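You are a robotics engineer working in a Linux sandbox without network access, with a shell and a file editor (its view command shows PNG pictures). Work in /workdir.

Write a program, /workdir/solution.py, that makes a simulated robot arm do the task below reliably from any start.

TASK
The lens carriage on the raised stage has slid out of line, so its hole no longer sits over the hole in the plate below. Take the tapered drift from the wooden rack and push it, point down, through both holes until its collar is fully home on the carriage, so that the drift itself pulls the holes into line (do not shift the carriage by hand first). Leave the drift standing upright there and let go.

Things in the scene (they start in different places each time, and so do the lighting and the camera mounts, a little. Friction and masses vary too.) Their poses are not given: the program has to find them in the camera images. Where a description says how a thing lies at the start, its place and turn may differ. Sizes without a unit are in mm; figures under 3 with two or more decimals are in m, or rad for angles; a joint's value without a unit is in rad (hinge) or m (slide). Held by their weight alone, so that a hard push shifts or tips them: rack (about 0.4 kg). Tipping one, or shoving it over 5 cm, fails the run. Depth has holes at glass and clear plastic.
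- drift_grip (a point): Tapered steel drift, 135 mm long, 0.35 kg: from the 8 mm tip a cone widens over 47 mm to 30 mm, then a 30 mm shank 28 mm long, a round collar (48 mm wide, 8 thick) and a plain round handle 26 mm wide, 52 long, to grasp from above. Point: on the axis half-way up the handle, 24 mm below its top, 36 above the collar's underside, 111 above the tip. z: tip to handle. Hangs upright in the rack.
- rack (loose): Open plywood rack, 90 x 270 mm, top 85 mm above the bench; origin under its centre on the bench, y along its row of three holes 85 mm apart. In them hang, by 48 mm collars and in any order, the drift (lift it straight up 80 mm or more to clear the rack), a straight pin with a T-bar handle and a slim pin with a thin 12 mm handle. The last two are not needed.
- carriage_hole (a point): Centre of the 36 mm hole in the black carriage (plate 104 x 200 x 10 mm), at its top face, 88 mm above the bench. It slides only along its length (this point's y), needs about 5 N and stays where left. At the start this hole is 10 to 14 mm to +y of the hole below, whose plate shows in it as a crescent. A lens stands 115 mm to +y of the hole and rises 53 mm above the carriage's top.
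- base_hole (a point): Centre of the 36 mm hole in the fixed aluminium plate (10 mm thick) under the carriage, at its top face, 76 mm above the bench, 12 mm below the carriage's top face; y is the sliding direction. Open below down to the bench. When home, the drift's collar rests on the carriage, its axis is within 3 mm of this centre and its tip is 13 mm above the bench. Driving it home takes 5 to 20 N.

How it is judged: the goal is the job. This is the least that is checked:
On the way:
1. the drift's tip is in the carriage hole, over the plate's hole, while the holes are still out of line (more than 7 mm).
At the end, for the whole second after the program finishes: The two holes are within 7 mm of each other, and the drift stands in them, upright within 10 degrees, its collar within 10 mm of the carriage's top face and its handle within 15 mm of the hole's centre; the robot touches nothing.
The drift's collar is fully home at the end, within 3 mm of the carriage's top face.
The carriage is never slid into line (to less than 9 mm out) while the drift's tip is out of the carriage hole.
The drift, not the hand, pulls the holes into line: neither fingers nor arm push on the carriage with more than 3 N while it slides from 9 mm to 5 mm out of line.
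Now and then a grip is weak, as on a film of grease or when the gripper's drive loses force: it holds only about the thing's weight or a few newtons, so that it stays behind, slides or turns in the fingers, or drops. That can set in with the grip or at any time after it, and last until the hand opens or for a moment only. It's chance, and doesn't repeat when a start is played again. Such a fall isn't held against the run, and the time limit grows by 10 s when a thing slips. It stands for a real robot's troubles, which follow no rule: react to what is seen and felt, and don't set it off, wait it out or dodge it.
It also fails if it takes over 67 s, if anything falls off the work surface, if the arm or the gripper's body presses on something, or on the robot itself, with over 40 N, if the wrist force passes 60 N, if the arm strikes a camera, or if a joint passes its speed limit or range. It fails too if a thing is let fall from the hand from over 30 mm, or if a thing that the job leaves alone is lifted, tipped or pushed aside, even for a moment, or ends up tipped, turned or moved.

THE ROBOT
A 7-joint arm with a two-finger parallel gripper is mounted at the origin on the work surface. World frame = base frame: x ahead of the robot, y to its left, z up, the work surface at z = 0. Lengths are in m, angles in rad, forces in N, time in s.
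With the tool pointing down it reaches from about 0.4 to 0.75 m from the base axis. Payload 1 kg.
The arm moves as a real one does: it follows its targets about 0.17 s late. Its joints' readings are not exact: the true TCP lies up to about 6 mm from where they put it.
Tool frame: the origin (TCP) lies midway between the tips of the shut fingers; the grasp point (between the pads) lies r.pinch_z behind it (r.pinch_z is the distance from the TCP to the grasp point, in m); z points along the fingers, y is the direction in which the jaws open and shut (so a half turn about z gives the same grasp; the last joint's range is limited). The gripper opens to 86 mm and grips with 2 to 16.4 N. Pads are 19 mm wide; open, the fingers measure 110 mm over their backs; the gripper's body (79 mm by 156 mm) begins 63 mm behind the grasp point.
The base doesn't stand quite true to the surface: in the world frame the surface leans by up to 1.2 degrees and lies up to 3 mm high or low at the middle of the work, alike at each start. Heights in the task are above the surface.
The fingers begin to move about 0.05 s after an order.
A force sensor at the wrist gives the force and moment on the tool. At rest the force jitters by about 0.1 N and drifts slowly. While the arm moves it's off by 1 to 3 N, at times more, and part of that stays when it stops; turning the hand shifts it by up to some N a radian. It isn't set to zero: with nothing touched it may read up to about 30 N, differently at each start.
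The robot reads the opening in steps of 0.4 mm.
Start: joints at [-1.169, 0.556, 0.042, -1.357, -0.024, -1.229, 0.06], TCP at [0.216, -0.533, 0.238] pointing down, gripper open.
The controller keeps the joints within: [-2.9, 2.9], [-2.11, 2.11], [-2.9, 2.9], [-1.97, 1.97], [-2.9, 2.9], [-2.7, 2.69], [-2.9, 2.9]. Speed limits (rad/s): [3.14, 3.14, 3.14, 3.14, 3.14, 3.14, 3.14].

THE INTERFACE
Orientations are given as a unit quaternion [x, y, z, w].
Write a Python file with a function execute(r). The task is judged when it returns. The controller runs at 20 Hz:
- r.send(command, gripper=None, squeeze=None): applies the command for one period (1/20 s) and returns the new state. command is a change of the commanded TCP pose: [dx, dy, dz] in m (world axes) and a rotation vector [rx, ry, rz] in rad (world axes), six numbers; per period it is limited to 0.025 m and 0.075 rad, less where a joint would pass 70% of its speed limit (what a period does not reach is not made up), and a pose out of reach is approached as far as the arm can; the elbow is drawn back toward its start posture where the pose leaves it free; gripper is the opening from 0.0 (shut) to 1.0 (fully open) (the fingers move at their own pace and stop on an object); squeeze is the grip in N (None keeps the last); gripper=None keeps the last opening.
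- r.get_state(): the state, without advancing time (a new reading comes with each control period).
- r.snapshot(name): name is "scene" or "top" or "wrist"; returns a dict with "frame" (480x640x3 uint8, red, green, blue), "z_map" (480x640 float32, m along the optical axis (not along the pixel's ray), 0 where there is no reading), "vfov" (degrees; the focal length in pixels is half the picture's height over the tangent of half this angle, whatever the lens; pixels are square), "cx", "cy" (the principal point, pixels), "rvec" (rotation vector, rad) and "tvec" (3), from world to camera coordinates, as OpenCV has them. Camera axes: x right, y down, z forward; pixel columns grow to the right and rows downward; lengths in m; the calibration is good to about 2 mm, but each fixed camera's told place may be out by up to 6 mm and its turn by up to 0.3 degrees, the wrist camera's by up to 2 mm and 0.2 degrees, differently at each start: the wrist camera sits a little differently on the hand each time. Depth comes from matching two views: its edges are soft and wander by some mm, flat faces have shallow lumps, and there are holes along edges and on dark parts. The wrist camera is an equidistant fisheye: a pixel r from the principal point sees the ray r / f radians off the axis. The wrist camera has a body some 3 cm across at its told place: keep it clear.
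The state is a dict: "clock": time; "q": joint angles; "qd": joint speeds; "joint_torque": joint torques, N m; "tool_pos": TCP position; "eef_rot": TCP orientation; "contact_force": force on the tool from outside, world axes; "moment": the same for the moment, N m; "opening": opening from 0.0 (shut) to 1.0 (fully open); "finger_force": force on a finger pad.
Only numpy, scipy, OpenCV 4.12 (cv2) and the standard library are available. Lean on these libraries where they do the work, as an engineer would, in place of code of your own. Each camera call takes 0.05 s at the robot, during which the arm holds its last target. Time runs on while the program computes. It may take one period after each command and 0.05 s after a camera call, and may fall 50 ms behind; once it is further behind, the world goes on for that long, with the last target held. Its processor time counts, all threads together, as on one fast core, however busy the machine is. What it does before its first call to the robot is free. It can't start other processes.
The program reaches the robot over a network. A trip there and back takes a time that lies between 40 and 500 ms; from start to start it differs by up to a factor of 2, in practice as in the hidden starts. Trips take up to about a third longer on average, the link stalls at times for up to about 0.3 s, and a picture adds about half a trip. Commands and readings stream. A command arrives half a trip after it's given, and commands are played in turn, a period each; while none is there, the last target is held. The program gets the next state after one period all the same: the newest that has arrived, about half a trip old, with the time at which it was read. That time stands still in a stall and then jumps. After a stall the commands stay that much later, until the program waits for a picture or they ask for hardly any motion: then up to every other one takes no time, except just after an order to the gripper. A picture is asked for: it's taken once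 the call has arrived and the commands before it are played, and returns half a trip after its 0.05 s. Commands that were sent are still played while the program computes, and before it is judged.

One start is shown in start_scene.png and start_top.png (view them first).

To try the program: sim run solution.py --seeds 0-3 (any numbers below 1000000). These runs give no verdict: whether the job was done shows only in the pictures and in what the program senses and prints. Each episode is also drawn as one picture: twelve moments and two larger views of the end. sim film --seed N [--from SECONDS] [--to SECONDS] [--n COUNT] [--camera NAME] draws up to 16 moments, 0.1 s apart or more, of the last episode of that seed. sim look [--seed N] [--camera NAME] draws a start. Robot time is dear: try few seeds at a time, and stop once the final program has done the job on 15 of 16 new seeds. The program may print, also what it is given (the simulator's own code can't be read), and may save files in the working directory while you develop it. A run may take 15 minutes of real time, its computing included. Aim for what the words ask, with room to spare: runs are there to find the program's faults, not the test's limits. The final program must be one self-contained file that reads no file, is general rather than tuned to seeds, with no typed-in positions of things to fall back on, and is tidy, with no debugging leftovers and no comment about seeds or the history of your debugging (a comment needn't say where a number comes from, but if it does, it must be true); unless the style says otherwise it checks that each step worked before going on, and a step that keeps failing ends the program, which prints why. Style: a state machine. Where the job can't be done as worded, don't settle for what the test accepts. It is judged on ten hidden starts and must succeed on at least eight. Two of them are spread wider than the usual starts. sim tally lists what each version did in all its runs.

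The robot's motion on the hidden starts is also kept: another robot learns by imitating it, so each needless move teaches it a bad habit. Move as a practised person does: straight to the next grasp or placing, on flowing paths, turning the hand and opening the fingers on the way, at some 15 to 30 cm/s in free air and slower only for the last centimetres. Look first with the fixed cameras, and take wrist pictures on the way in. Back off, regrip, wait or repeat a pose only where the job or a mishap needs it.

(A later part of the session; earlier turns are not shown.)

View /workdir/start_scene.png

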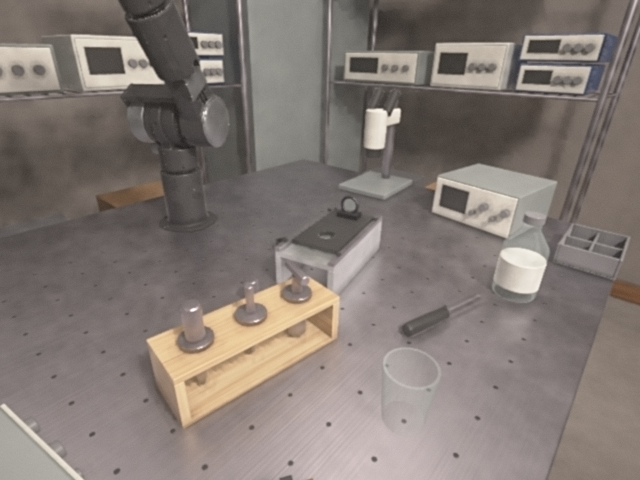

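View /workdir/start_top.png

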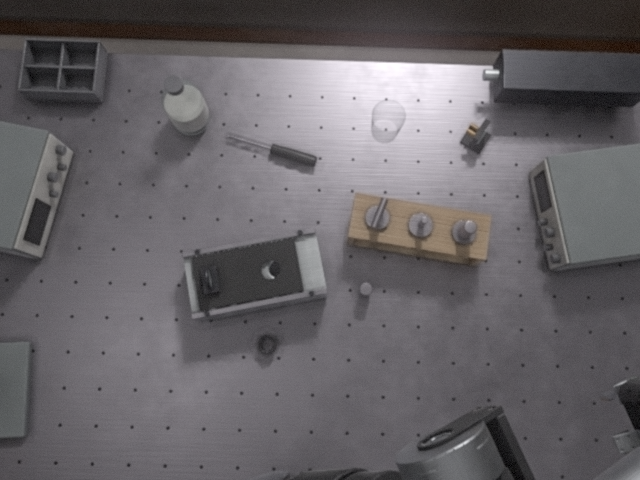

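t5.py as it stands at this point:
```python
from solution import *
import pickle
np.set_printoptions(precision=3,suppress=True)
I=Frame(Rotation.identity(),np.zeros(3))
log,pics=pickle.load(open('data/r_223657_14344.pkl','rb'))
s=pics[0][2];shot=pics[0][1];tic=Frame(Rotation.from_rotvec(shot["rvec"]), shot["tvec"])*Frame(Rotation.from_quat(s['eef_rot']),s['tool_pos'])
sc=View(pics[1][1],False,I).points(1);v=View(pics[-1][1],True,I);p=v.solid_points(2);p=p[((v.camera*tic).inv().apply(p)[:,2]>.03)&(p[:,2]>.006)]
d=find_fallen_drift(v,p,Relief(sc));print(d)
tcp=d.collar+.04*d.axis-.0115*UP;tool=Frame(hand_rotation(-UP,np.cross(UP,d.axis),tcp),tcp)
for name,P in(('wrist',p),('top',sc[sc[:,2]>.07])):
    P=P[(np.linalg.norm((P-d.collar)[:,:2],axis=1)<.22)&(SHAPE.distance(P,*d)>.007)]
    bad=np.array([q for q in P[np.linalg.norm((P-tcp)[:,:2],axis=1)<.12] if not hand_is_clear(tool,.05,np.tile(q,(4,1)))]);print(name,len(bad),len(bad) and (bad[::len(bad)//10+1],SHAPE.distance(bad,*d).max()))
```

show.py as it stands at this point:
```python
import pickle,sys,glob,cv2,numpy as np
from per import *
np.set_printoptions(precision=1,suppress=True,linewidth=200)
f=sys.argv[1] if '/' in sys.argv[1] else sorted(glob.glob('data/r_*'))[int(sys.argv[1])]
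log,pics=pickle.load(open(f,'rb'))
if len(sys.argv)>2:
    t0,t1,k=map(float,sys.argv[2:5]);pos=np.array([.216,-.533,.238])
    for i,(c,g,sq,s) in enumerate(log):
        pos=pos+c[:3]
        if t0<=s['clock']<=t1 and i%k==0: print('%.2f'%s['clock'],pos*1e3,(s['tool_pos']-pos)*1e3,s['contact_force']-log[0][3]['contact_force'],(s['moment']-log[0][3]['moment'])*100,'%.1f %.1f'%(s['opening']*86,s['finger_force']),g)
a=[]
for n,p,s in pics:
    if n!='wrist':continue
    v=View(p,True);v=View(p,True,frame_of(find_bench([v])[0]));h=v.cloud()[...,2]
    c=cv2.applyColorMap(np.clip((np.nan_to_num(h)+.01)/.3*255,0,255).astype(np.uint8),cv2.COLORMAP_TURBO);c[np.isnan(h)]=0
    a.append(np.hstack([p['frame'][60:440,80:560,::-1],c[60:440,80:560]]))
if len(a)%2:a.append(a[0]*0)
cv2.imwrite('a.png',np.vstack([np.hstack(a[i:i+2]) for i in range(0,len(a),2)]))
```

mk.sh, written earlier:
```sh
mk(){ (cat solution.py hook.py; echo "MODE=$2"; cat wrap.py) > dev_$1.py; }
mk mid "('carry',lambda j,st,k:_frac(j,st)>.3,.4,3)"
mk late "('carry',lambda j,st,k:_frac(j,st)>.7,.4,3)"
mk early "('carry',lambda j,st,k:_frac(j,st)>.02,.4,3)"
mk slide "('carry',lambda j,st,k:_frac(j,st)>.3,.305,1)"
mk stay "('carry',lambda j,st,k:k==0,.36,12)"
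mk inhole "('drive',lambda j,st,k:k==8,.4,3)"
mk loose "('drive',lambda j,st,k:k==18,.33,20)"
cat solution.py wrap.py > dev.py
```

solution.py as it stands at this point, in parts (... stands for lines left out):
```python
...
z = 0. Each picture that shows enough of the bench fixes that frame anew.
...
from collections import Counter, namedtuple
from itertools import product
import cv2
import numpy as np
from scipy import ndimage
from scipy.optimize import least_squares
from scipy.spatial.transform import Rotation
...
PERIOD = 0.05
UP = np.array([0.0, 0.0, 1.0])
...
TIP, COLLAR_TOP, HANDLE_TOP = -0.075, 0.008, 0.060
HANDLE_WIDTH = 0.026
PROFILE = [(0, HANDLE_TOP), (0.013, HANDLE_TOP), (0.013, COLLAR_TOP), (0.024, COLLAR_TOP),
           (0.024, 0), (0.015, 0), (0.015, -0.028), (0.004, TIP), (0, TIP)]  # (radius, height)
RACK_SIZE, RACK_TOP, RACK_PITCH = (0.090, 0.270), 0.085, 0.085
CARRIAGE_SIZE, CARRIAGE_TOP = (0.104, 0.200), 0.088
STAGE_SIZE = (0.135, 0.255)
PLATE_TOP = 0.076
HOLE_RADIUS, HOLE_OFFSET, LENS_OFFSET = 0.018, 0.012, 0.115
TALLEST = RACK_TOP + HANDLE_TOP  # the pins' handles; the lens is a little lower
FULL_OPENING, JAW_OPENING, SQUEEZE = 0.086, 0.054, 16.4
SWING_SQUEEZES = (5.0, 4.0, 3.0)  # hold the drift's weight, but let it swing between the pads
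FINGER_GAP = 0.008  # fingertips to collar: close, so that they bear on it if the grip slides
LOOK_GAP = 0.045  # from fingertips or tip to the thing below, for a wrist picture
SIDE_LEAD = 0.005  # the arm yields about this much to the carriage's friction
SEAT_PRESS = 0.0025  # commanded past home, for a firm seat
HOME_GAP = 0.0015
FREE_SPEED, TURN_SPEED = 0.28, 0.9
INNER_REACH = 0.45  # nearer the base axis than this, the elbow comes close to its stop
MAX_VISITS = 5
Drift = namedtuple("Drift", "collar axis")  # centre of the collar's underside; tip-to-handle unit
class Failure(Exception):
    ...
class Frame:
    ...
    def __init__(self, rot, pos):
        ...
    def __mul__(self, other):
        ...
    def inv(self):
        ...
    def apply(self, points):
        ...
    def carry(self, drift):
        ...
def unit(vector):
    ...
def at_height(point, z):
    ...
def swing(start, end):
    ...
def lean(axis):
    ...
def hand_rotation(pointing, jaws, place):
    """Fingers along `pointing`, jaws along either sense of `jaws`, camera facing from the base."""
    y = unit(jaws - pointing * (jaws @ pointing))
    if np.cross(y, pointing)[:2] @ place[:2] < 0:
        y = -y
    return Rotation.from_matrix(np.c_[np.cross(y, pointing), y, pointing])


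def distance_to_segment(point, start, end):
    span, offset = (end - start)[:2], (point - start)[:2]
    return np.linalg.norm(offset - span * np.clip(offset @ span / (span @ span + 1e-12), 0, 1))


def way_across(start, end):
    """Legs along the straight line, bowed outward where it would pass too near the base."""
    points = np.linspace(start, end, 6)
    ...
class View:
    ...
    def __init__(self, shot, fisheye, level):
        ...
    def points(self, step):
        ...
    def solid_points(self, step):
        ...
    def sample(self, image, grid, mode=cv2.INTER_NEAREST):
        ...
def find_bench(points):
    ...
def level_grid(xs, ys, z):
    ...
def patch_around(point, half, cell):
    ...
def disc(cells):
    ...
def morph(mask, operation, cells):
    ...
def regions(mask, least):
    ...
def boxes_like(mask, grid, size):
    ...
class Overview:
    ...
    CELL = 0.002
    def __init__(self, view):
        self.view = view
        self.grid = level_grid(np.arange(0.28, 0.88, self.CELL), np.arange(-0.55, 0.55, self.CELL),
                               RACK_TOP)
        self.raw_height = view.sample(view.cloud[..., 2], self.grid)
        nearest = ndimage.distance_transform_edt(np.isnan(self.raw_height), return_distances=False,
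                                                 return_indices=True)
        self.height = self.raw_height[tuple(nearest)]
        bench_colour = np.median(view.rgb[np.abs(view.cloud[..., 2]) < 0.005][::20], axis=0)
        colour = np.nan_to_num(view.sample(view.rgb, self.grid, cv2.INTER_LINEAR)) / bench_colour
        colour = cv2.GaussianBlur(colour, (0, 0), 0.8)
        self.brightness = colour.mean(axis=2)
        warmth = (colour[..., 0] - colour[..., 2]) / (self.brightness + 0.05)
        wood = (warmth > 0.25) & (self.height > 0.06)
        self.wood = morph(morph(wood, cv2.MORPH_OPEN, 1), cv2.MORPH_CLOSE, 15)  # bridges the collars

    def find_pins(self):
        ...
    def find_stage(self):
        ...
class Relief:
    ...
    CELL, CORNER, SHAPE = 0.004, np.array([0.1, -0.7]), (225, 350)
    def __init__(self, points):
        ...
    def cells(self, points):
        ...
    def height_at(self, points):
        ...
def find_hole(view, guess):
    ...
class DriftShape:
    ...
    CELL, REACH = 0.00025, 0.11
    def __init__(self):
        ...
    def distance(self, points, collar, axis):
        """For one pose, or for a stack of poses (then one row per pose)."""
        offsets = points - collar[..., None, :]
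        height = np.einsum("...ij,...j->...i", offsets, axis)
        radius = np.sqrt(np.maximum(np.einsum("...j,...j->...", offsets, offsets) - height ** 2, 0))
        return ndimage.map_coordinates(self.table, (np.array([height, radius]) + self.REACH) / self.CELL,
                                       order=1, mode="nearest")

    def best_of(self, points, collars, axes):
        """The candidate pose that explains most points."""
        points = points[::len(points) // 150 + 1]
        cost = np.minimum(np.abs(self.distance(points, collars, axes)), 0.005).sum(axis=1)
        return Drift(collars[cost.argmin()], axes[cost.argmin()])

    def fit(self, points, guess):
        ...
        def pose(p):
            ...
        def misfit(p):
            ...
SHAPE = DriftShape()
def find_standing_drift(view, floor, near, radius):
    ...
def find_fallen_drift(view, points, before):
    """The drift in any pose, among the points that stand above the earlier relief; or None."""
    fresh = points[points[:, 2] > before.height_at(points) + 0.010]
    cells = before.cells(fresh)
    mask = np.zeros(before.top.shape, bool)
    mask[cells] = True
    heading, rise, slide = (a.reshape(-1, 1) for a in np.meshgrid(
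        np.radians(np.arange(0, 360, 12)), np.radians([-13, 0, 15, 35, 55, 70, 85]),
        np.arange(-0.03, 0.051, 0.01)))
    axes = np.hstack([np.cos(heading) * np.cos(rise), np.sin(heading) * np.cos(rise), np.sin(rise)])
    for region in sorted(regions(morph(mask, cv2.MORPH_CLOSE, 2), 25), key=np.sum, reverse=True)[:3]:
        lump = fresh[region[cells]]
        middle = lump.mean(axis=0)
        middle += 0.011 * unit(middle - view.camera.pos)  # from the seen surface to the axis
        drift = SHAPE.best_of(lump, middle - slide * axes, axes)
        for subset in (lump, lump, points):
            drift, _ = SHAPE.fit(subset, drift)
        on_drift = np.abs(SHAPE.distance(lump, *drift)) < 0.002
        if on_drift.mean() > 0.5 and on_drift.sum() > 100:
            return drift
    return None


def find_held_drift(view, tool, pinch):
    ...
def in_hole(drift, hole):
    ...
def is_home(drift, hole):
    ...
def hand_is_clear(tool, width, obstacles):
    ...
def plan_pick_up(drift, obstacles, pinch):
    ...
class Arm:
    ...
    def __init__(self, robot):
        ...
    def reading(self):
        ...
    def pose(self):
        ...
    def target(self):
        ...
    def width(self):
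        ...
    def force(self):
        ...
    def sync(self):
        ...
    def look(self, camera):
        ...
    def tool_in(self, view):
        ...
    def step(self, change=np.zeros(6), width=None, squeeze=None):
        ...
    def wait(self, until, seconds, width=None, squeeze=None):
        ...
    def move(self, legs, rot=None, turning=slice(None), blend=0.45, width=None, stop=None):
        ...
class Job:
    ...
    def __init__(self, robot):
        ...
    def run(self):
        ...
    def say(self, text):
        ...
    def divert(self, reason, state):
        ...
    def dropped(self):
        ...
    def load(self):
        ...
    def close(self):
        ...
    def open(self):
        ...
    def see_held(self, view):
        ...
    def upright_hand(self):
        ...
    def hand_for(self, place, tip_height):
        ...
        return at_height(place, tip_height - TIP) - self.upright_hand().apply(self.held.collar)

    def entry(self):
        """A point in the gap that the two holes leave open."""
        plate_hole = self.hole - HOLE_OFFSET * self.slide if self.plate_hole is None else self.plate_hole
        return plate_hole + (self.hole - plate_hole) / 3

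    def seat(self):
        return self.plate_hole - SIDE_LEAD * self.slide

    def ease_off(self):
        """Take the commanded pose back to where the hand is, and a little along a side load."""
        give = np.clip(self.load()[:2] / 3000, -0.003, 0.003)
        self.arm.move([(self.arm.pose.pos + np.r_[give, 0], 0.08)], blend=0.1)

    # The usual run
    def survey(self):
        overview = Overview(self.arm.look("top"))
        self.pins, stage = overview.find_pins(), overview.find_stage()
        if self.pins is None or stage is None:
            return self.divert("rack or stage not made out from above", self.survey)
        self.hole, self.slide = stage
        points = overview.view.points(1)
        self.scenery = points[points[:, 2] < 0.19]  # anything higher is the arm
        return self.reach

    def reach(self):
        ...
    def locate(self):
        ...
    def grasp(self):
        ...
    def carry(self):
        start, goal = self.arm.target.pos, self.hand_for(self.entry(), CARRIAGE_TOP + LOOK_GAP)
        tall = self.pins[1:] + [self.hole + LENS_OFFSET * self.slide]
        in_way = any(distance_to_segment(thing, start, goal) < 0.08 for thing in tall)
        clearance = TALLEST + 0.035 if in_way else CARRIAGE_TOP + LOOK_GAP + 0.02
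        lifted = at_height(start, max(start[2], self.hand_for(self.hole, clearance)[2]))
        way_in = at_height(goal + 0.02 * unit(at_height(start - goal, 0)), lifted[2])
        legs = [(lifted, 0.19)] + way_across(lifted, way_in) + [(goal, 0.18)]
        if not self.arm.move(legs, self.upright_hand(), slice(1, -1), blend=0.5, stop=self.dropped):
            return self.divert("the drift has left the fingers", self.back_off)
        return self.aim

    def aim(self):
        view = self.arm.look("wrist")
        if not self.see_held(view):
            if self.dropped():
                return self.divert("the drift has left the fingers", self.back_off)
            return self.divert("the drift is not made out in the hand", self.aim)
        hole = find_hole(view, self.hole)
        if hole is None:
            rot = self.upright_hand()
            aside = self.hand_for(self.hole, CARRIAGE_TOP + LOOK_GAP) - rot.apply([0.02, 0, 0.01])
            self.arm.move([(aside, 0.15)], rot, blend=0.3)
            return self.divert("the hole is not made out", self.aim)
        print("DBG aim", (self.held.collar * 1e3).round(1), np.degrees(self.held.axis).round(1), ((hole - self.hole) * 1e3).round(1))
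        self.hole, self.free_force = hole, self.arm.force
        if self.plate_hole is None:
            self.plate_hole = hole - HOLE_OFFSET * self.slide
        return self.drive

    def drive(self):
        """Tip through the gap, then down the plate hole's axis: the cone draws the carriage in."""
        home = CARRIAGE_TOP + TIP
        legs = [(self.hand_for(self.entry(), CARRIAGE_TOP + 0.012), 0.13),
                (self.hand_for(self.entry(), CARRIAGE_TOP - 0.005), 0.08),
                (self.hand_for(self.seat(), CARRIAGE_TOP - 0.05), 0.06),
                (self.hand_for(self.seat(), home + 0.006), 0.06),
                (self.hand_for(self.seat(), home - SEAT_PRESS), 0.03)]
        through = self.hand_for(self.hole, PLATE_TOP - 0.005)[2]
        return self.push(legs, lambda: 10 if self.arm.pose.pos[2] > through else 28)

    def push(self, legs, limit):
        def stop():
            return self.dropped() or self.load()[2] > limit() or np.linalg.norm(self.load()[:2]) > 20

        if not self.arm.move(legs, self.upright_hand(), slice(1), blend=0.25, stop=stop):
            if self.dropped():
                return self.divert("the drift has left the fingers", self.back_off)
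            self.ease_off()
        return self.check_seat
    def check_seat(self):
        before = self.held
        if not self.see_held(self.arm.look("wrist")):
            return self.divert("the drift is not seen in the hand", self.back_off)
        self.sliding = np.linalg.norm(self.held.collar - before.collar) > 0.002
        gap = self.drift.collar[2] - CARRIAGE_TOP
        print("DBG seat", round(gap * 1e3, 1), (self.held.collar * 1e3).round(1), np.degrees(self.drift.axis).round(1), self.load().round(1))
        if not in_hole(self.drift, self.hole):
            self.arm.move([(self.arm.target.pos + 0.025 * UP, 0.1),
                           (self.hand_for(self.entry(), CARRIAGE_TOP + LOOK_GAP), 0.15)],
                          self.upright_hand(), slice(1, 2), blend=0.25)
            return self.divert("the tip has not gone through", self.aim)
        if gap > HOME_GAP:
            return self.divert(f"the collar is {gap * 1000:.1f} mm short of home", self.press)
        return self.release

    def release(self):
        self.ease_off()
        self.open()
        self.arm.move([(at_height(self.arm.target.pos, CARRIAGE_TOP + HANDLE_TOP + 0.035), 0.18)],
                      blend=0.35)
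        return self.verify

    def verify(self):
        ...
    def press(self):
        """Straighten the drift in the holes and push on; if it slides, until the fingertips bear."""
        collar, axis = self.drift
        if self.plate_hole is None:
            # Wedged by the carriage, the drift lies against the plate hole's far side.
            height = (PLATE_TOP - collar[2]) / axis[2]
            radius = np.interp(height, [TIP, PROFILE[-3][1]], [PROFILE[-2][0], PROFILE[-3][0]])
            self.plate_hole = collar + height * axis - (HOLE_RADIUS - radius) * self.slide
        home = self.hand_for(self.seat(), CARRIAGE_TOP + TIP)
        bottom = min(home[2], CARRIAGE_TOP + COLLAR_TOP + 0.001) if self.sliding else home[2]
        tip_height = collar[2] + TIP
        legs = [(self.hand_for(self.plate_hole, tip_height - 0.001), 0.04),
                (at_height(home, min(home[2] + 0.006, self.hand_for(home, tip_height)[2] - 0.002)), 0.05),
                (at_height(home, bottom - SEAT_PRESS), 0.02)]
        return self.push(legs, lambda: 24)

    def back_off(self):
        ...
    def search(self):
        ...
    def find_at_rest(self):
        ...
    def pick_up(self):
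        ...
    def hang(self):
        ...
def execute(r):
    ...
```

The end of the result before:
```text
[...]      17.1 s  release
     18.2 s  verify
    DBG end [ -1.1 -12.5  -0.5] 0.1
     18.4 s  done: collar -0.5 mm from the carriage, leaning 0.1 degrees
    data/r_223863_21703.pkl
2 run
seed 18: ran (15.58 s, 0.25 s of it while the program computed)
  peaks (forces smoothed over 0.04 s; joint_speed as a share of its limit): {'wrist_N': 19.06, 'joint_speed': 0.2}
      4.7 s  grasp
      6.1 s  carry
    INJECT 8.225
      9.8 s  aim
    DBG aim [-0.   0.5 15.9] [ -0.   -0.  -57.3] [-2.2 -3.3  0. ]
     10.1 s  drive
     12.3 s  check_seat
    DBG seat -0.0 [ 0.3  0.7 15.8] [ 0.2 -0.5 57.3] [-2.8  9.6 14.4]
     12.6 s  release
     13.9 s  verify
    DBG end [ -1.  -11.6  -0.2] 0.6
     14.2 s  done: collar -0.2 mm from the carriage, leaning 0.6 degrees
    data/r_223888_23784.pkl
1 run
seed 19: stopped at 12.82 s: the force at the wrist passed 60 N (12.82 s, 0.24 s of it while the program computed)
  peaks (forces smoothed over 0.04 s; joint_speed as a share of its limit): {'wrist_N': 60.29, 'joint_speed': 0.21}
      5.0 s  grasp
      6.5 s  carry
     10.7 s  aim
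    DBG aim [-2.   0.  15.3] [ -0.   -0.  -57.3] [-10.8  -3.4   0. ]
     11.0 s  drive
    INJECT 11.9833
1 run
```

```bash
cd /workdir; sim film --seed 19 --from 11.8 --to 12.85 --n 12 --camera wrist; cat > t6.py <<'E'
from solution import *
import pickle
I=Frame(Rotation.identity(),np.zeros(3))
log,pics=pickle.load(open('data/r_223804_20396.pkl','rb'))
ov=Overview(View(pics[1][1],False,I));print(ov.find_pins(),ov.find_stage())
im=np.dstack([np.clip(ov.brightness*100,0,255)]*3).astype(np.uint8);im[ov.wood,2]=255
h=cv2.applyColorMap(np.clip((ov.height+.01)/.17*255,0,255).astype(np.uint8),cv2.COLORMAP_TURBO);h[np.isnan(ov.raw_height)]//=3
cv2.imwrite('a.png',np.hstack([np.vstack([im,h]),cv2.resize(pics[1][1]['frame'][...,::-1],(800,600))]))
E
python3 t6.py; ls -t pics | head -2
```

View /workdir/a.png

```text
picture: /workdir/pics/part_0_19.png
None (array([0.53484375, 0.17615625, 0.088     ]), array([0.27805823, 0.96056422, 0.        ]))
part_0_19.png
film_33_19.png
```

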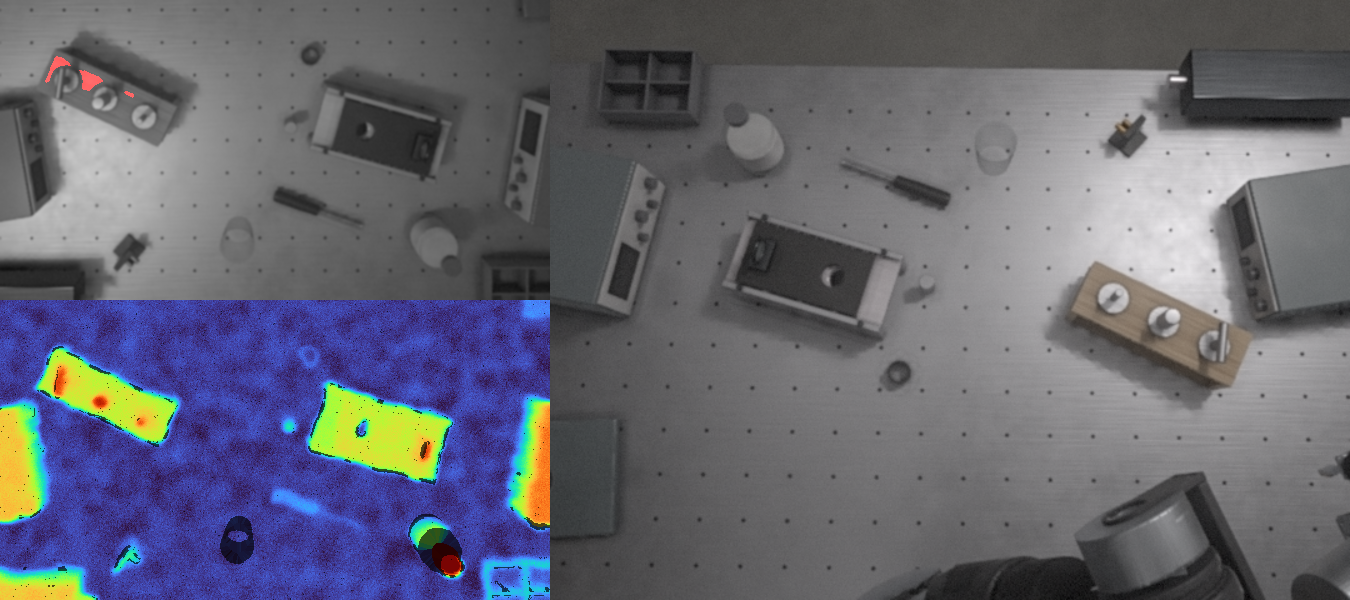

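View /workdir/pics/part_0_19.png

```bash
cd /workdir; cat > t7.py <<'E'
from solution import *
import pickle,glob
I=Frame(Rotation.identity(),np.zeros(3))
def tops():
    seen=set()
    for f in sorted(glob.glob('data/g_*')): yield f,pickle.load(open(f,'rb'))['top']
    for f in sorted(glob.glob('data/r_*')):
        p=[p for n,p,s in pickle.load(open(f,'rb'))[1] if n=='top'][0];k=tuple(p['rvec'].round(4))
        if k not in seen: seen.add(k);yield f,p
if __name__=='__main__':
  for f,p in tops():
    ov=Overview(View(p,False,I));v=ov.view
    bc=np.median(v.rgb[np.abs(v.cloud[...,2])<.005][::20],axis=0);c=cv2.GaussianBlur(np.nan_to_num(v.sample(v.rgb,ov.grid,cv2.INTER_LINEAR))/bc,(0,0),.8)
    w=(c[...,0]-c[...,2])/(c.mean(2)+.05);r=np.sort(w[ov.height>.06])[::-1];print(f,r[[500,2000,3500,5000,6000,8000,12000]].round(2),bc)
E
python3 t7.py
```

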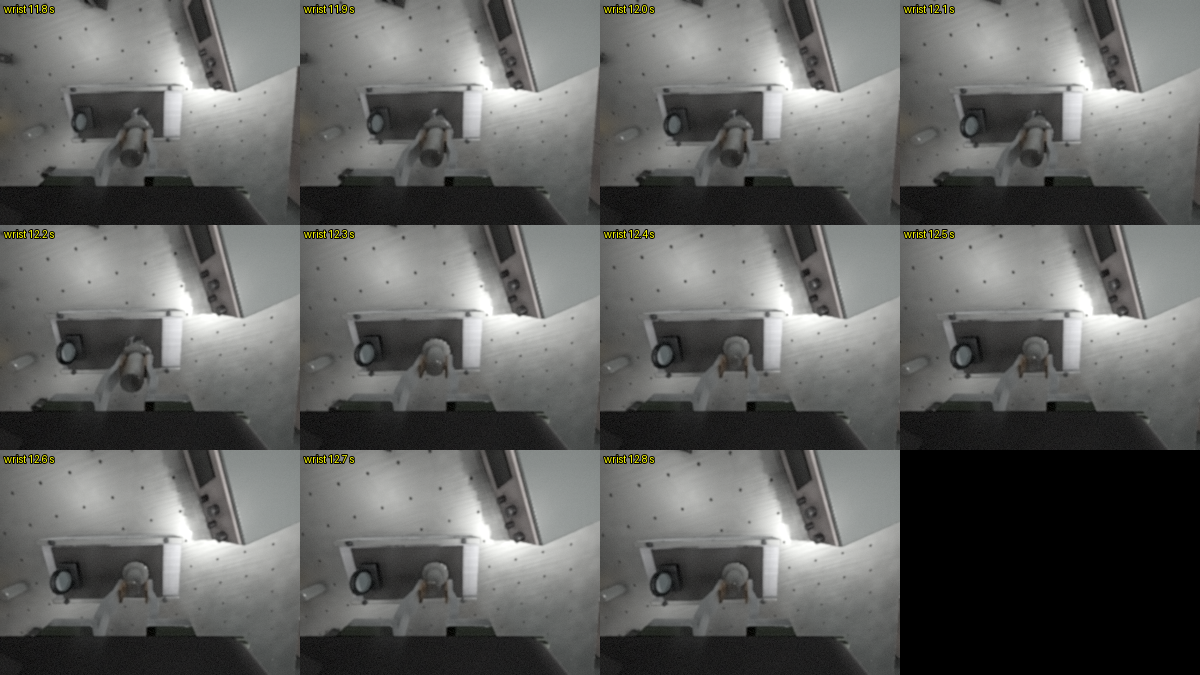

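```text
data/g_0_868.pkl [0.32 0.3  0.28 0.09 0.05 0.04 0.03] [123. 124. 126.]
data/g_1_869.pkl [0.35 0.32 0.29 0.07 0.06 0.04 0.03] [119. 118. 121.]
data/g_2_870.pkl [0.35 0.32 0.29 0.1  0.03 0.02 0.01] [109. 108. 110.]
data/g_3_872.pkl [0.29 0.27 0.24 0.07 0.04 0.02 0.  ] [114. 110. 113.]
data/g_4_1400.pkl [0.33 0.29 0.27 0.07 0.05 0.04 0.03] [118. 114. 120.]
data/g_5_1403.pkl [0.33 0.3  0.27 0.09 0.07 0.05 0.03] [100.  98. 104.]
data/g_6_1406.pkl [0.34 0.32 0.29 0.09 0.05 0.02 0.01] [119. 115. 120.]
data/g_7_1409.pkl [0.3  0.28 0.26 0.07 0.04 0.02 0.01] [108. 108. 109.]
data/r_223032_2855.pkl [0.32 0.3  0.28 0.09 0.05 0.04 0.03] [123. 124. 126.]
data/r_223035_2854.pkl [0.35 0.32 0.29 0.1  0.03 0.02 0.01] [109. 108. 110.]
data/r_223378_4970.pkl [0.33 0.29 0.27 0.06 0.05 0.04 0.03] [118. 114. 120.]
data/r_223379_4969.pkl [0.32 0.29 0.26 0.08 0.06 0.04 0.02] [100.  97. 103.]
data/r_223379_4972.pkl [0.34 0.32 0.29 0.1  0.05 0.02 0.01] [119. 115. 120.]
data/r_223380_4968.pkl [0.29 0.27 0.24 0.07 0.04 0.02 0.  ] [114. 110. 113.]
data/r_223403_6050.pkl [0.34 0.31 0.28 0.1  0.09 0.06 0.05] [113. 113. 119.]
data/r_223405_5984.pkl [0.3  0.28 0.26 0.08 0.04 0.02 0.01] [108. 108. 109.]
data/r_223405_6021.pkl [0.38 0.35 0.31 0.08 0.07 0.06 0.04] [116. 116. 121.]
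data/r_223406_6024.pkl [0.31 0.28 0.26 0.11 0.08 0.05 0.04] [121. 121. 122.]
data/r_223697_16368.pkl [0.28 0.27 0.23 0.06 0.05 0.04 0.02] [128. 127. 128.]
data/r_223716_17593.pkl [0.32 0.29 0.26 0.08 0.04 0.02 0.01] [105. 108. 107.]
data/r_223717_17594.pkl [0.31 0.29 0.25 0.03 0.02 0.02 0.01] [116. 117. 117.]
data/r_223804_20396.pkl [0.25 0.22 0.19 0.03 0.02 0.02 0.01] [116. 115. 116.]
data/r_223834_20395.pkl [0.31 0.29 0.27 0.07 0.04 0.04 0.02] [101.  99. 104.]
data/r_223863_21703.pkl [0.34 0.31 0.28 0.06 0.03 0.03 0.01] [91. 91. 94.]
data/r_223865_21702.pkl [0.35 0.32 0.29 0.12 0.06 0.04 0.03] [81. 83. 83.]
data/r_223888_23784.pkl [0.4  0.37 0.32 0.12 0.1  0.07 0.04] [112. 114. 117.]
```

```bash
cd /workdir; python3 - <<'E'
s=open('solution.py').read()
def rep(a,b):
    global s
    assert s.count(a)==1,a
    s=s.replace(a,b)
rep('''        wood = (warmth > 0.25) & (self.height > 0.06)
''','''        warmth[self.height < 0.06] = 0
        # The warmest 80 square centimetres of raised surface are taken for the rack's top.
        wood = warmth > 0.62 * np.sort(warmth, axis=None)[-round(0.008 / self.CELL ** 2)]
''')
rep('''        drift = SHAPE.best_of(lump, middle - slide * axes, axes)
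        for subset in (lump, lump, points):
            drift, _ = SHAPE.fit(subset, drift)
        on_drift = np.abs(SHAPE.distance(lump, *drift)) < 0.002
        if on_drift.mean() > 0.5 and on_drift.sum() > 100:
            return drift
''','''        collars = middle - slide * axes
        likeliest = SHAPE.best_of(lump, collars, axes)
        reverse = axes @ likeliest.axis < 0  # cone and handle are easily confused
        fits = []
        for drift in (likeliest, SHAPE.best_of(lump, collars[reverse], axes[reverse])):
            for subset in (lump, lump, points):
                drift, _ = SHAPE.fit(subset, drift)
            fits.append((np.count_nonzero(np.abs(SHAPE.distance(lump, *drift)) < 0.0015), drift))
        explained, drift = max(fits, key=lambda fit: fit[0])
        if explained > max(100, 0.5 * len(lump)):
            return drift
''')
rep('''    def ease_off(self):''','''    def ease_off(self, speed):''')
rep("np.r_[give, 0], 0.08)], blend=0.1)","np.r_[give, 0], speed)], blend=PERIOD)")
rep('''        self.ease_off()
        self.open()''','''        self.ease_off(0.06)
        self.open()''')
rep('''CARRIAGE_TOP - 0.005), 0.08),
                (self.hand_for(self.seat(), CARRIAGE_TOP - 0.05), 0.06),
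                (self.hand_for(self.seat(), home + 0.006), 0.06),
                (self.hand_for(self.seat(), home - SEAT_PRESS), 0.03)]
        through = self.hand_for(self.hole, PLATE_TOP - 0.005)[2]
        return self.push(legs, lambda: 10 if self.arm.pose.pos[2] > through else 28)

    def push(self, legs, limit):
        def stop():
            return self.dropped() or self.load()[2] > limit() or np.linalg.norm(self.load()[:2]) > 20

        if not self.arm.move(legs, self.upright_hand(), slice(1), blend=0.25, stop=stop):
            if self.dropped():
                return self.divert("the drift has left the fingers", self.back_off)
            self.ease_off()
''','''CARRIAGE_TOP - 0.005), 0.07),
                (self.hand_for(self.seat(), CARRIAGE_TOP - 0.05), 0.045),
                (self.hand_for(self.seat(), home + 0.004), 0.045),
                (self.hand_for(self.seat(), home - SEAT_PRESS), 0.03)]
        return self.push(legs, limit=11)

    def push(self, legs, limit):
        """Push the drift down the legs, but recoil at once from a load over `limit` or a lost grip."""
        def stop():
            return self.dropped() or self.load()[2] > limit or np.linalg.norm(self.load()[:2]) > 20

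        if not self.arm.move(legs, self.upright_hand(), slice(1), blend=0.25, stop=stop):
            self.ease_off(0.4)
        if self.dropped():
            return self.divert("the drift has left the fingers", self.back_off)
''')
rep('''        legs = [(self.hand_for(self.plate_hole, tip_height - 0.001), 0.04),
                (at_height(home, min(home[2] + 0.006, self.hand_for(home, tip_height)[2] - 0.002)), 0.05),
                (at_height(home, bottom - SEAT_PRESS), 0.02)]
        return self.push(legs, lambda: 24)''','''        legs = [(self.hand_for(self.plate_hole, tip_height), 0.03),
                (self.hand_for(self.seat(), max(tip_height - 0.01, CARRIAGE_TOP + TIP)), 0.025),
                (at_height(home, bottom - SEAT_PRESS), 0.02)]
        return self.push(legs, limit=24)''')
rep('''        tall = self.pins[1:] + [self.hole + LENS_OFFSET * self.slide]
        in_way = any(distance_to_segment(thing, start, goal) < 0.08 for thing in tall)
        clearance = TALLEST + 0.035 if in_way else CARRIAGE_TOP + LOOK_GAP + 0.02
        lifted = at_height(start, max(start[2], self.hand_for(self.hole, clearance)[2]))
''','''        thin = [at_height(place, TALLEST) for place in self.pins[1:] + [self.hole + LENS_OFFSET * self.slide]]
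        things = np.vstack([self.scenery[np.linalg.norm((self.scenery - self.pins[0])[:, :2], axis=1) > 0.04], thin])
        highest = things[distance_to_segment(things, start, goal) < 0.08, 2].max(initial=0)
        clearance = max(highest + 0.035, CARRIAGE_TOP + LOOK_GAP + 0.02)  # room for a sliding grip
        lifted = at_height(start, max(start[2], self.hand_for(self.hole, clearance)[2]))
''')
rep("self.scenery = points[points[:, 2] < 0.19]  # anything higher is the arm","self.scenery = points[(points[:, 2] > 0.008) & (points[:, 2] < 0.19)]  # higher is the arm")
rep('''def distance_to_segment(point, start, end):
    span, offset = (end - start)[:2], (point - start)[:2]
    return np.linalg.norm(offset - span * np.clip(offset @ span / (span @ span + 1e-12), 0, 1))''','''def distance_to_segment(points, start, end):
    """As seen from above."""
    span, offsets = (end - start)[:2], (points - start)[:, :2]
    along = np.clip(offsets @ span / (span @ span + 1e-12), 0, 1)
    return np.linalg.norm(offsets - np.outer(along, span), axis=1)''')
open('solution.py','w').write(s)
E
cat > t8.py <<'E'
from t7 import *
np.set_printoptions(precision=3,suppress=True)
for f,p in tops():
    ov=Overview(View(p,False,I));b=boxes_like(ov.wood,ov.grid,RACK_SIZE);print(f,round(b[0][0],3),ov.find_pins()[0],ov.find_stage())
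print('scene')
for f in sorted(glob.glob('data/g_*')):
    ov=Overview(View(pickle.load(open(f,'rb'))['scene'],False,I));p=ov.find_pins();print(p and p[0],ov.find_stage())
E
python3 t8.py; python3 t5.py; python3 show.py data/r_223795_19308.pkl
```

View /workdir/a.png

```text
data/g_0_868.pkl 0.006 [0.526 0.14  0.085] (array([ 0.609, -0.217,  0.088]), array([-0.273,  0.962,  0.   ]))
data/g_1_869.pkl 0.007 [ 0.684 -0.164  0.085] (array([0.509, 0.136, 0.088]), array([0.289, 0.957, 0.   ]))
data/g_2_870.pkl 0.008 [ 0.577 -0.107  0.085] (array([0.606, 0.189, 0.088]), array([0.243, 0.97 , 0.   ]))
data/g_3_872.pkl 0.007 [0.522 0.16  0.085] (array([ 0.58 , -0.22 ,  0.088]), array([-0.051,  0.999,  0.   ]))
data/g_4_1400.pkl 0.004 [ 0.619 -0.145  0.085] (array([0.619, 0.238, 0.088]), array([0.266, 0.964, 0.   ]))
data/g_5_1403.pkl 0.005 [0.545 0.224 0.085] (array([ 0.488, -0.315,  0.088]), array([0.132, 0.991, 0.   ]))
data/g_6_1406.pkl 0.005 [ 0.665 -0.108  0.085] (array([0.478, 0.226, 0.088]), array([0.083, 0.997, 0.   ]))
data/g_7_1409.pkl 0.004 [0.428 0.253 0.085] (array([ 0.57 , -0.323,  0.088]), array([0.164, 0.986, 0.   ]))
data/r_223032_2855.pkl 0.006 [0.526 0.14  0.085] (array([ 0.609, -0.217,  0.088]), array([-0.273,  0.962,  0.   ]))
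data/r_223035_2854.pkl 0.008 [ 0.577 -0.107  0.085] (array([0.606, 0.189, 0.088]), array([0.243, 0.97 , 0.   ]))
data/r_223378_4970.pkl 0.004 [ 0.618 -0.144  0.085] (array([0.62 , 0.238, 0.088]), array([0.258, 0.966, 0.   ]))
data/r_223379_4969.pkl 0.005 [0.544 0.224 0.085] (array([ 0.491, -0.317,  0.088]), array([0.132, 0.991, 0.   ]))
data/r_223379_4972.pkl 0.006 [ 0.665 -0.108  0.085] (array([0.477, 0.227, 0.088]), array([0.081, 0.997, 0.   ]))
data/r_223380_4968.pkl 0.007 [0.521 0.16  0.085] (array([ 0.58 , -0.217,  0.088]), array([-0.05 ,  0.999,  0.   ]))
data/r_223403_6050.pkl 0.004 [ 0.454 -0.291  0.085] (array([0.611, 0.234, 0.088]), array([0.217, 0.976, 0.   ]))
data/r_223405_5984.pkl 0.004 [0.428 0.253 0.085] (array([ 0.572, -0.323,  0.088]), array([0.158, 0.987, 0.   ]))
data/r_223405_6021.pkl 0.002 [ 0.488 -0.192  0.085] (array([0.65 , 0.105, 0.088]), array([-0.187,  0.982,  0.   ]))
data/r_223406_6024.pkl 0.005 [0.51  0.223 0.085] (array([ 0.508, -0.249,  0.088]), array([-0.177,  0.984,  0.   ]))
data/r_223697_16368.pkl 0.002 [ 0.426 -0.087  0.085] (array([0.479, 0.27 , 0.088]), array([0.279, 0.96 , 0.   ]))
data/r_223716_17593.pkl 0.005 [0.536 0.13  0.085] (array([ 0.533, -0.231,  0.088]), array([0.154, 0.988, 0.   ]))
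data/r_223717_17594.pkl 0.004 [0.443 0.346 0.085] (array([ 0.476, -0.333,  0.088]), array([0.223, 0.975, 0.   ]))
data/r_223804_20396.pkl 0.003 [ 0.472 -0.336  0.085] (array([0.535, 0.176, 0.088]), array([0.278, 0.961, 0.   ]))
data/r_223834_20395.pkl 0.005 [0.528 0.209 0.085] (array([ 0.485, -0.312,  0.088]), array([-0.225,  0.974,  0.   ]))
data/r_223863_21703.pkl 0.004 [ 0.456 -0.264  0.085] (array([0.599, 0.162, 0.088]), array([0.079, 0.997, 0.   ]))
data/r_223865_21702.pkl 0.013 [0.576 0.361 0.085] (array([ 0.578, -0.309,  0.088]), array([0.1  , 0.995, 0.   ]))
data/r_223888_23784.pkl 0.005 [0.451 0.28  0.085] (array([ 0.462, -0.314,  0.088]), array([0.246, 0.969, 0.   ]))
scene
None (array([0.596, 0.47 , 0.088]), array([ 1., -0., -0.]))
[ 0.685 -0.172  0.085] (array([0.56 , 0.474, 0.088]), array([ 1., -0., -0.]))
[ 0.577 -0.112  0.085] (array([0.577, 0.478, 0.088]), array([ 1., -0., -0.]))
None (array([ 0.584, -0.219,  0.088]), array([-0.034,  0.999,  0.   ]))
[ 0.634 -0.147  0.085] None
None (array([ 0.498, -0.324,  0.088]), array([0.132, 0.991, 0.   ]))
[ 0.676 -0.114  0.085] (array([0.584, 0.477, 0.088]), array([ 1., -0., -0.]))
None (array([ 0.573, -0.327,  0.088]), array([0.171, 0.985, 0.   ]))
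Drift(collar=array([ 0.512, -0.069,  0.024]), axis=array([ 0.287, -0.927,  0.243]))
wrist 0 0
top 0 0
```

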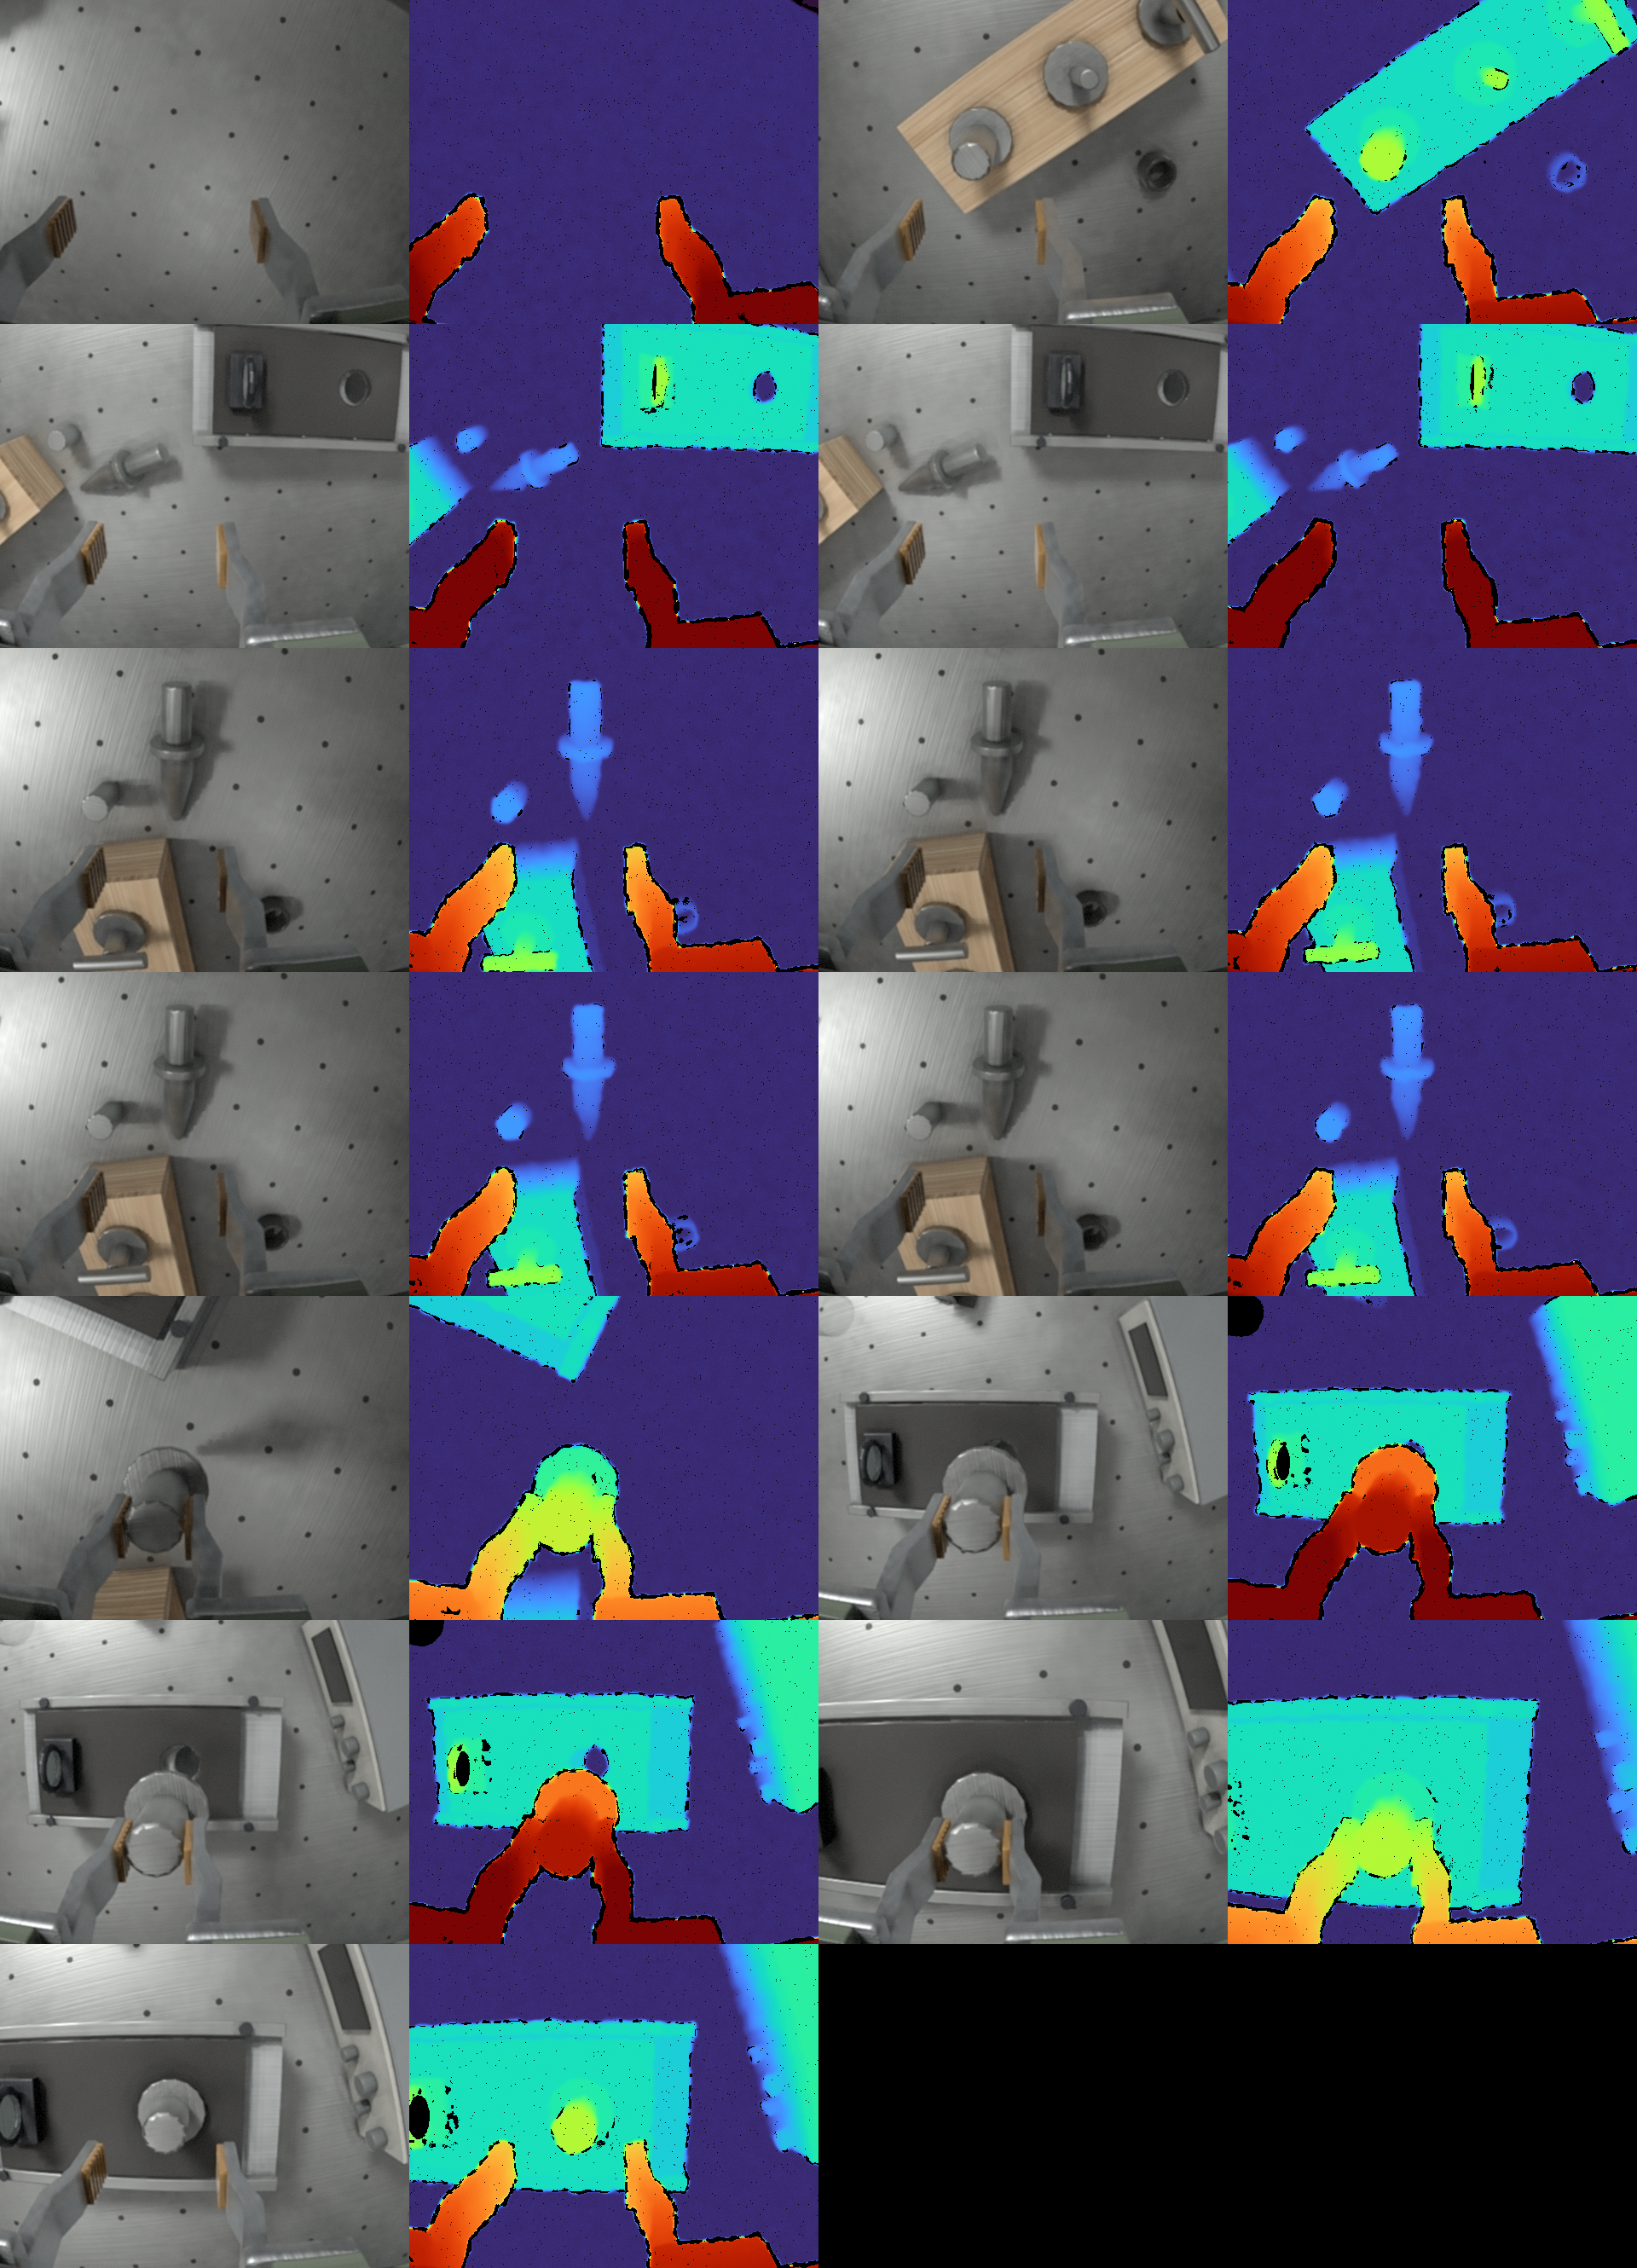

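```bash
cd /workdir; python3 - <<'E'
s=open('solution.py').read()
def rep(a,b):
    global s
    assert s.count(a)==1,a
    s=s.replace(a,b)
rep('''np.arange(0.28, 0.88, self.CELL), np.arange(-0.55, 0.55, self.CELL)''','''np.arange(0.24, 0.88, self.CELL), np.arange(-0.6, 0.6, self.CELL)''')
rep('''            for subset in (lump, lump, points):
                drift, _ = SHAPE.fit(subset, drift)
''','''            drift, _ = SHAPE.fit(lump, SHAPE.fit(lump, drift)[0])
            near = unfiltered[SHAPE.distance(unfiltered, *drift) < 0.012]
            drift = SHAPE.best_of(near, drift.collar + nudges * drift.axis, drift.axis + 0 * nudges, 500)
            drift, _ = SHAPE.fit(near, drift)
''')
rep('''        fits = []
''','''        unfiltered = view.points(2)  # these keep the collar's rim, which fixes the lengthwise place
        unfiltered = unfiltered[(np.linalg.norm(unfiltered - middle, axis=1) < 0.11) & (unfiltered[:, 2] > 0.004)]
        nudges, fits = np.linspace(-0.012, 0.012, 13)[:, None], []
''')
rep("def best_of(self, points, collars, axes):","def best_of(self, points, collars, axes, samples=150):")
rep("len(points) // 150 + 1","len(points) // samples + 1")
rep('''    def seat(self):''','''    def lookout(self, extra=0.0):
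        """Where the TCP waits over the hole: drawn back so that the collar doesn't hide it."""
        back = 0.006 + 0.8 * max(self.held.collar[2] - COLLAR_TOP - FINGER_GAP, 0) + extra
        return self.hand_for(self.entry(), CARRIAGE_TOP + LOOK_GAP) - self.upright_hand().apply([back, 0, 0])

    def seat(self):''')
rep("start, goal = self.arm.target.pos, self.hand_for(self.entry(), CARRIAGE_TOP + LOOK_GAP)","start, goal = self.arm.target.pos, self.lookout()")
rep('''            rot = self.upright_hand()
            aside = self.hand_for(self.hole, CARRIAGE_TOP + LOOK_GAP) - rot.apply([0.02, 0, 0.01])
            self.arm.move([(aside, 0.15)], rot, blend=0.3)
''','''            self.arm.move([(self.lookout(extra=0.02), 0.15)], self.upright_hand(), blend=0.3)
''')
rep('''0.025 * UP, 0.1),
                           (self.hand_for(self.entry(), CARRIAGE_TOP + LOOK_GAP), 0.15)],''','''0.03 * UP, 0.1), (self.lookout(), 0.15)],''')
open('solution.py','w').write(s)
E
python3 t5.py; sed -i 's/,.305,1)/,.325,1)/' mk.sh; cat >> mk.sh <<'E'
mk wedge "('drive',lambda j,st,k:k==24,.36,3)"
E
. ./mk.sh; F='survey|reach$|locate$|printed|drawn'; (sim run dev_loose.py --seeds 19-20; sim run dev_slide.py --seeds 15-16; sim run dev_wedge.py --seeds 21-22) | grep -Ev "$F"
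```

```text
Drift(collar=array([ 0.51 , -0.062,  0.022]), axis=array([ 0.29 , -0.921,  0.261]))
wrist 0 0
top 0 0
seed 19: ran (16.52 s, 0.17 s of it while the program computed)
  peaks (forces smoothed over 0.04 s; joint_speed as a share of its limit): {'wrist_N': 35.32, 'joint_speed': 0.21}
      5.0 s  grasp
      6.5 s  carry
     10.7 s  aim
    DBG aim [-2.1 -0.8 15.2] [ -0.   -0.  -57.3] [-8.2 -4.2  0. ]
     11.0 s  drive
    INJECT 11.9167
     12.7 s  check_seat
    DBG seat -0.8 [-5.3 -8.3 59.9] [-0.3  0.2 57.3] [-2.6  3.1 28.7]
     13.0 s  release
     13.8 s  verify
     14.1 s    the drift does not stand home
     14.1 s  back_off
     14.8 s  search
    DBG found Drift(collar=array([ 0.49441378, -0.33759495,  0.08739848]), axis=array([0.00431393, 0.00684653, 0.99996726])) 0.4636582739162477
     15.1 s  done: the drift has slid home
    data/r_224042_26365.pkl
seed 20: ran (14.91 s, 0.12 s of it while the program computed)
  peaks (forces smoothed over 0.04 s; joint_speed as a share of its limit): {'wrist_N': 39.26, 'joint_speed': 0.19}
      4.4 s  grasp
      5.9 s  carry
      9.1 s  aim
    DBG aim [-0.7 -0.1 14.8] [ -0.   -0.  -57.3] [-4.6  2.7  0. ]
      9.3 s  drive
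    INJECT 10.25
     10.9 s  check_seat
    DBG seat -0.3 [-4.  -5.5 59.1] [-0.1  0.2 57.3] [-4.1  0.6 32.3]
     11.2 s  release
     12.1 s  verify
     12.4 s    the drift does not stand home
     12.4 s  back_off
     13.2 s  search
    DBG found Drift(collar=array([ 0.46544264, -0.21288741,  0.08799353]), axis=array([0.00845563, 0.00218041, 0.99996187])) 0.5003264580713236
     13.5 s  done: the drift has slid home
    data/r_224039_26366.pkl
2 run
seed 15: ran (12.8 s, 0.37 s of it while the program computed)
  peaks (forces smoothed over 0.04 s; joint_speed as a share of its limit): {'wrist_N': 7.61, 'joint_speed': 0.19}
      2.5 s  grasp
      3.9 s  carry
    INJECT 5.8917
      7.3 s  aim
    DBG aim [-2.1 -1.1 42.7] [ -0.   -0.  -57.3] [ 9.8  6.5 -0. ]
      7.6 s  drive
      9.9 s  check_seat
    DBG seat 0.7 [-3.9 -2.9 43.4] [-0.6 -2.9 57.2] [0.3 5.2 8.8]
     10.1 s  release
     11.2 s  verify
    DBG end [ -2.1 -12.9  -0.2] 0.0
     11.4 s  done: collar -0.2 mm from the carriage, leaning 0.0 degrees
    data/r_224071_28371.pkl
seed 16: ran (15.63 s, 0.36 s of it while the program computed)
  peaks (forces smoothed over 0.04 s; joint_speed as a share of its limit): {'wrist_N': 10.48, 'joint_speed': 0.24}
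      4.8 s  grasp
      6.2 s  carry
    INJECT 8.3583
     10.2 s  aim
    DBG aim [-5.   0.7 41.3] [ -0.   -0.  -57.3] [-8.3 -4.3  0. ]
     10.4 s  drive
     12.8 s  check_seat
    DBG seat 0.1 [-4.6  0.  41.4] [ 0.2 -0.2 57.3] [-2.4  5.5  9.9]
     13.0 s  release
     14.0 s  verify
    DBG end [ -0.4 -14.7  -0.2] 0.8
     14.2 s  done: collar -0.2 mm from the carriage, leaning 0.8 degrees
    data/r_224064_28372.pkl
2 run
seed 21: ran (13.7 s, 0.4 s of it while the program computed)
  peaks (forces smoothed over 0.04 s; joint_speed as a share of its limit): {'wrist_N': 25.76, 'joint_speed': 0.18}
      2.8 s  grasp
      4.2 s  carry
      7.9 s  aim
    DBG aim [-0.7  0.8 15.7] [ -0.   -0.  -57.3] [-2.7  7.  -0. ]
      8.2 s  drive
    INJECT 9.4167
     10.7 s  check_seat
    DBG seat 0.3 [-0.5  0.9 20.4] [-0.3 -0.3 57.3] [-2.   3.4 22.6]
     10.9 s  release
     12.1 s  verify
    DBG end [ -0.7 -13.    0.4] 0.5
     12.3 s  done: collar +0.4 mm from the carriage, leaning 0.5 degrees
    data/r_224093_30148.pkl
seed 22: ran (14.57 s, 0.38 s of it while the program computed)
  peaks (forces smoothed over 0.04 s; joint_speed as a share of its limit): {'wrist_N': 30.13, 'joint_speed': 0.22}
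      3.8 s  grasp
      5.2 s  carry
      8.5 s  aim
    DBG aim [-3.   1.  15.2] [ -0.   -0.  -57.3] [-0.3 -4.4 -0. ]
      8.8 s  drive
    INJECT 10.025
     10.7 s  check_seat
    DBG seat 2.0 [-3.7 -3.3 46. ] [ 4.5 -3.8 57. ] [-4.2  3.7 21.8]
     10.9 s    the collar is 2.0 mm short of home
     10.9 s  press
     11.8 s  check_seat
    DBG seat 0.0 [-3.6 -3.3 45.9] [ 0.2 -0.2 57.3] [-5.2  6.  22. ]
     12.0 s  release
     12.9 s  verify
    DBG end [ -0.5 -13.1  -0.3] 0.6
     13.2 s  done: collar -0.3 mm from the carriage, leaning 0.6 degrees
    data/r_224093_30150.pkl
2 run
```

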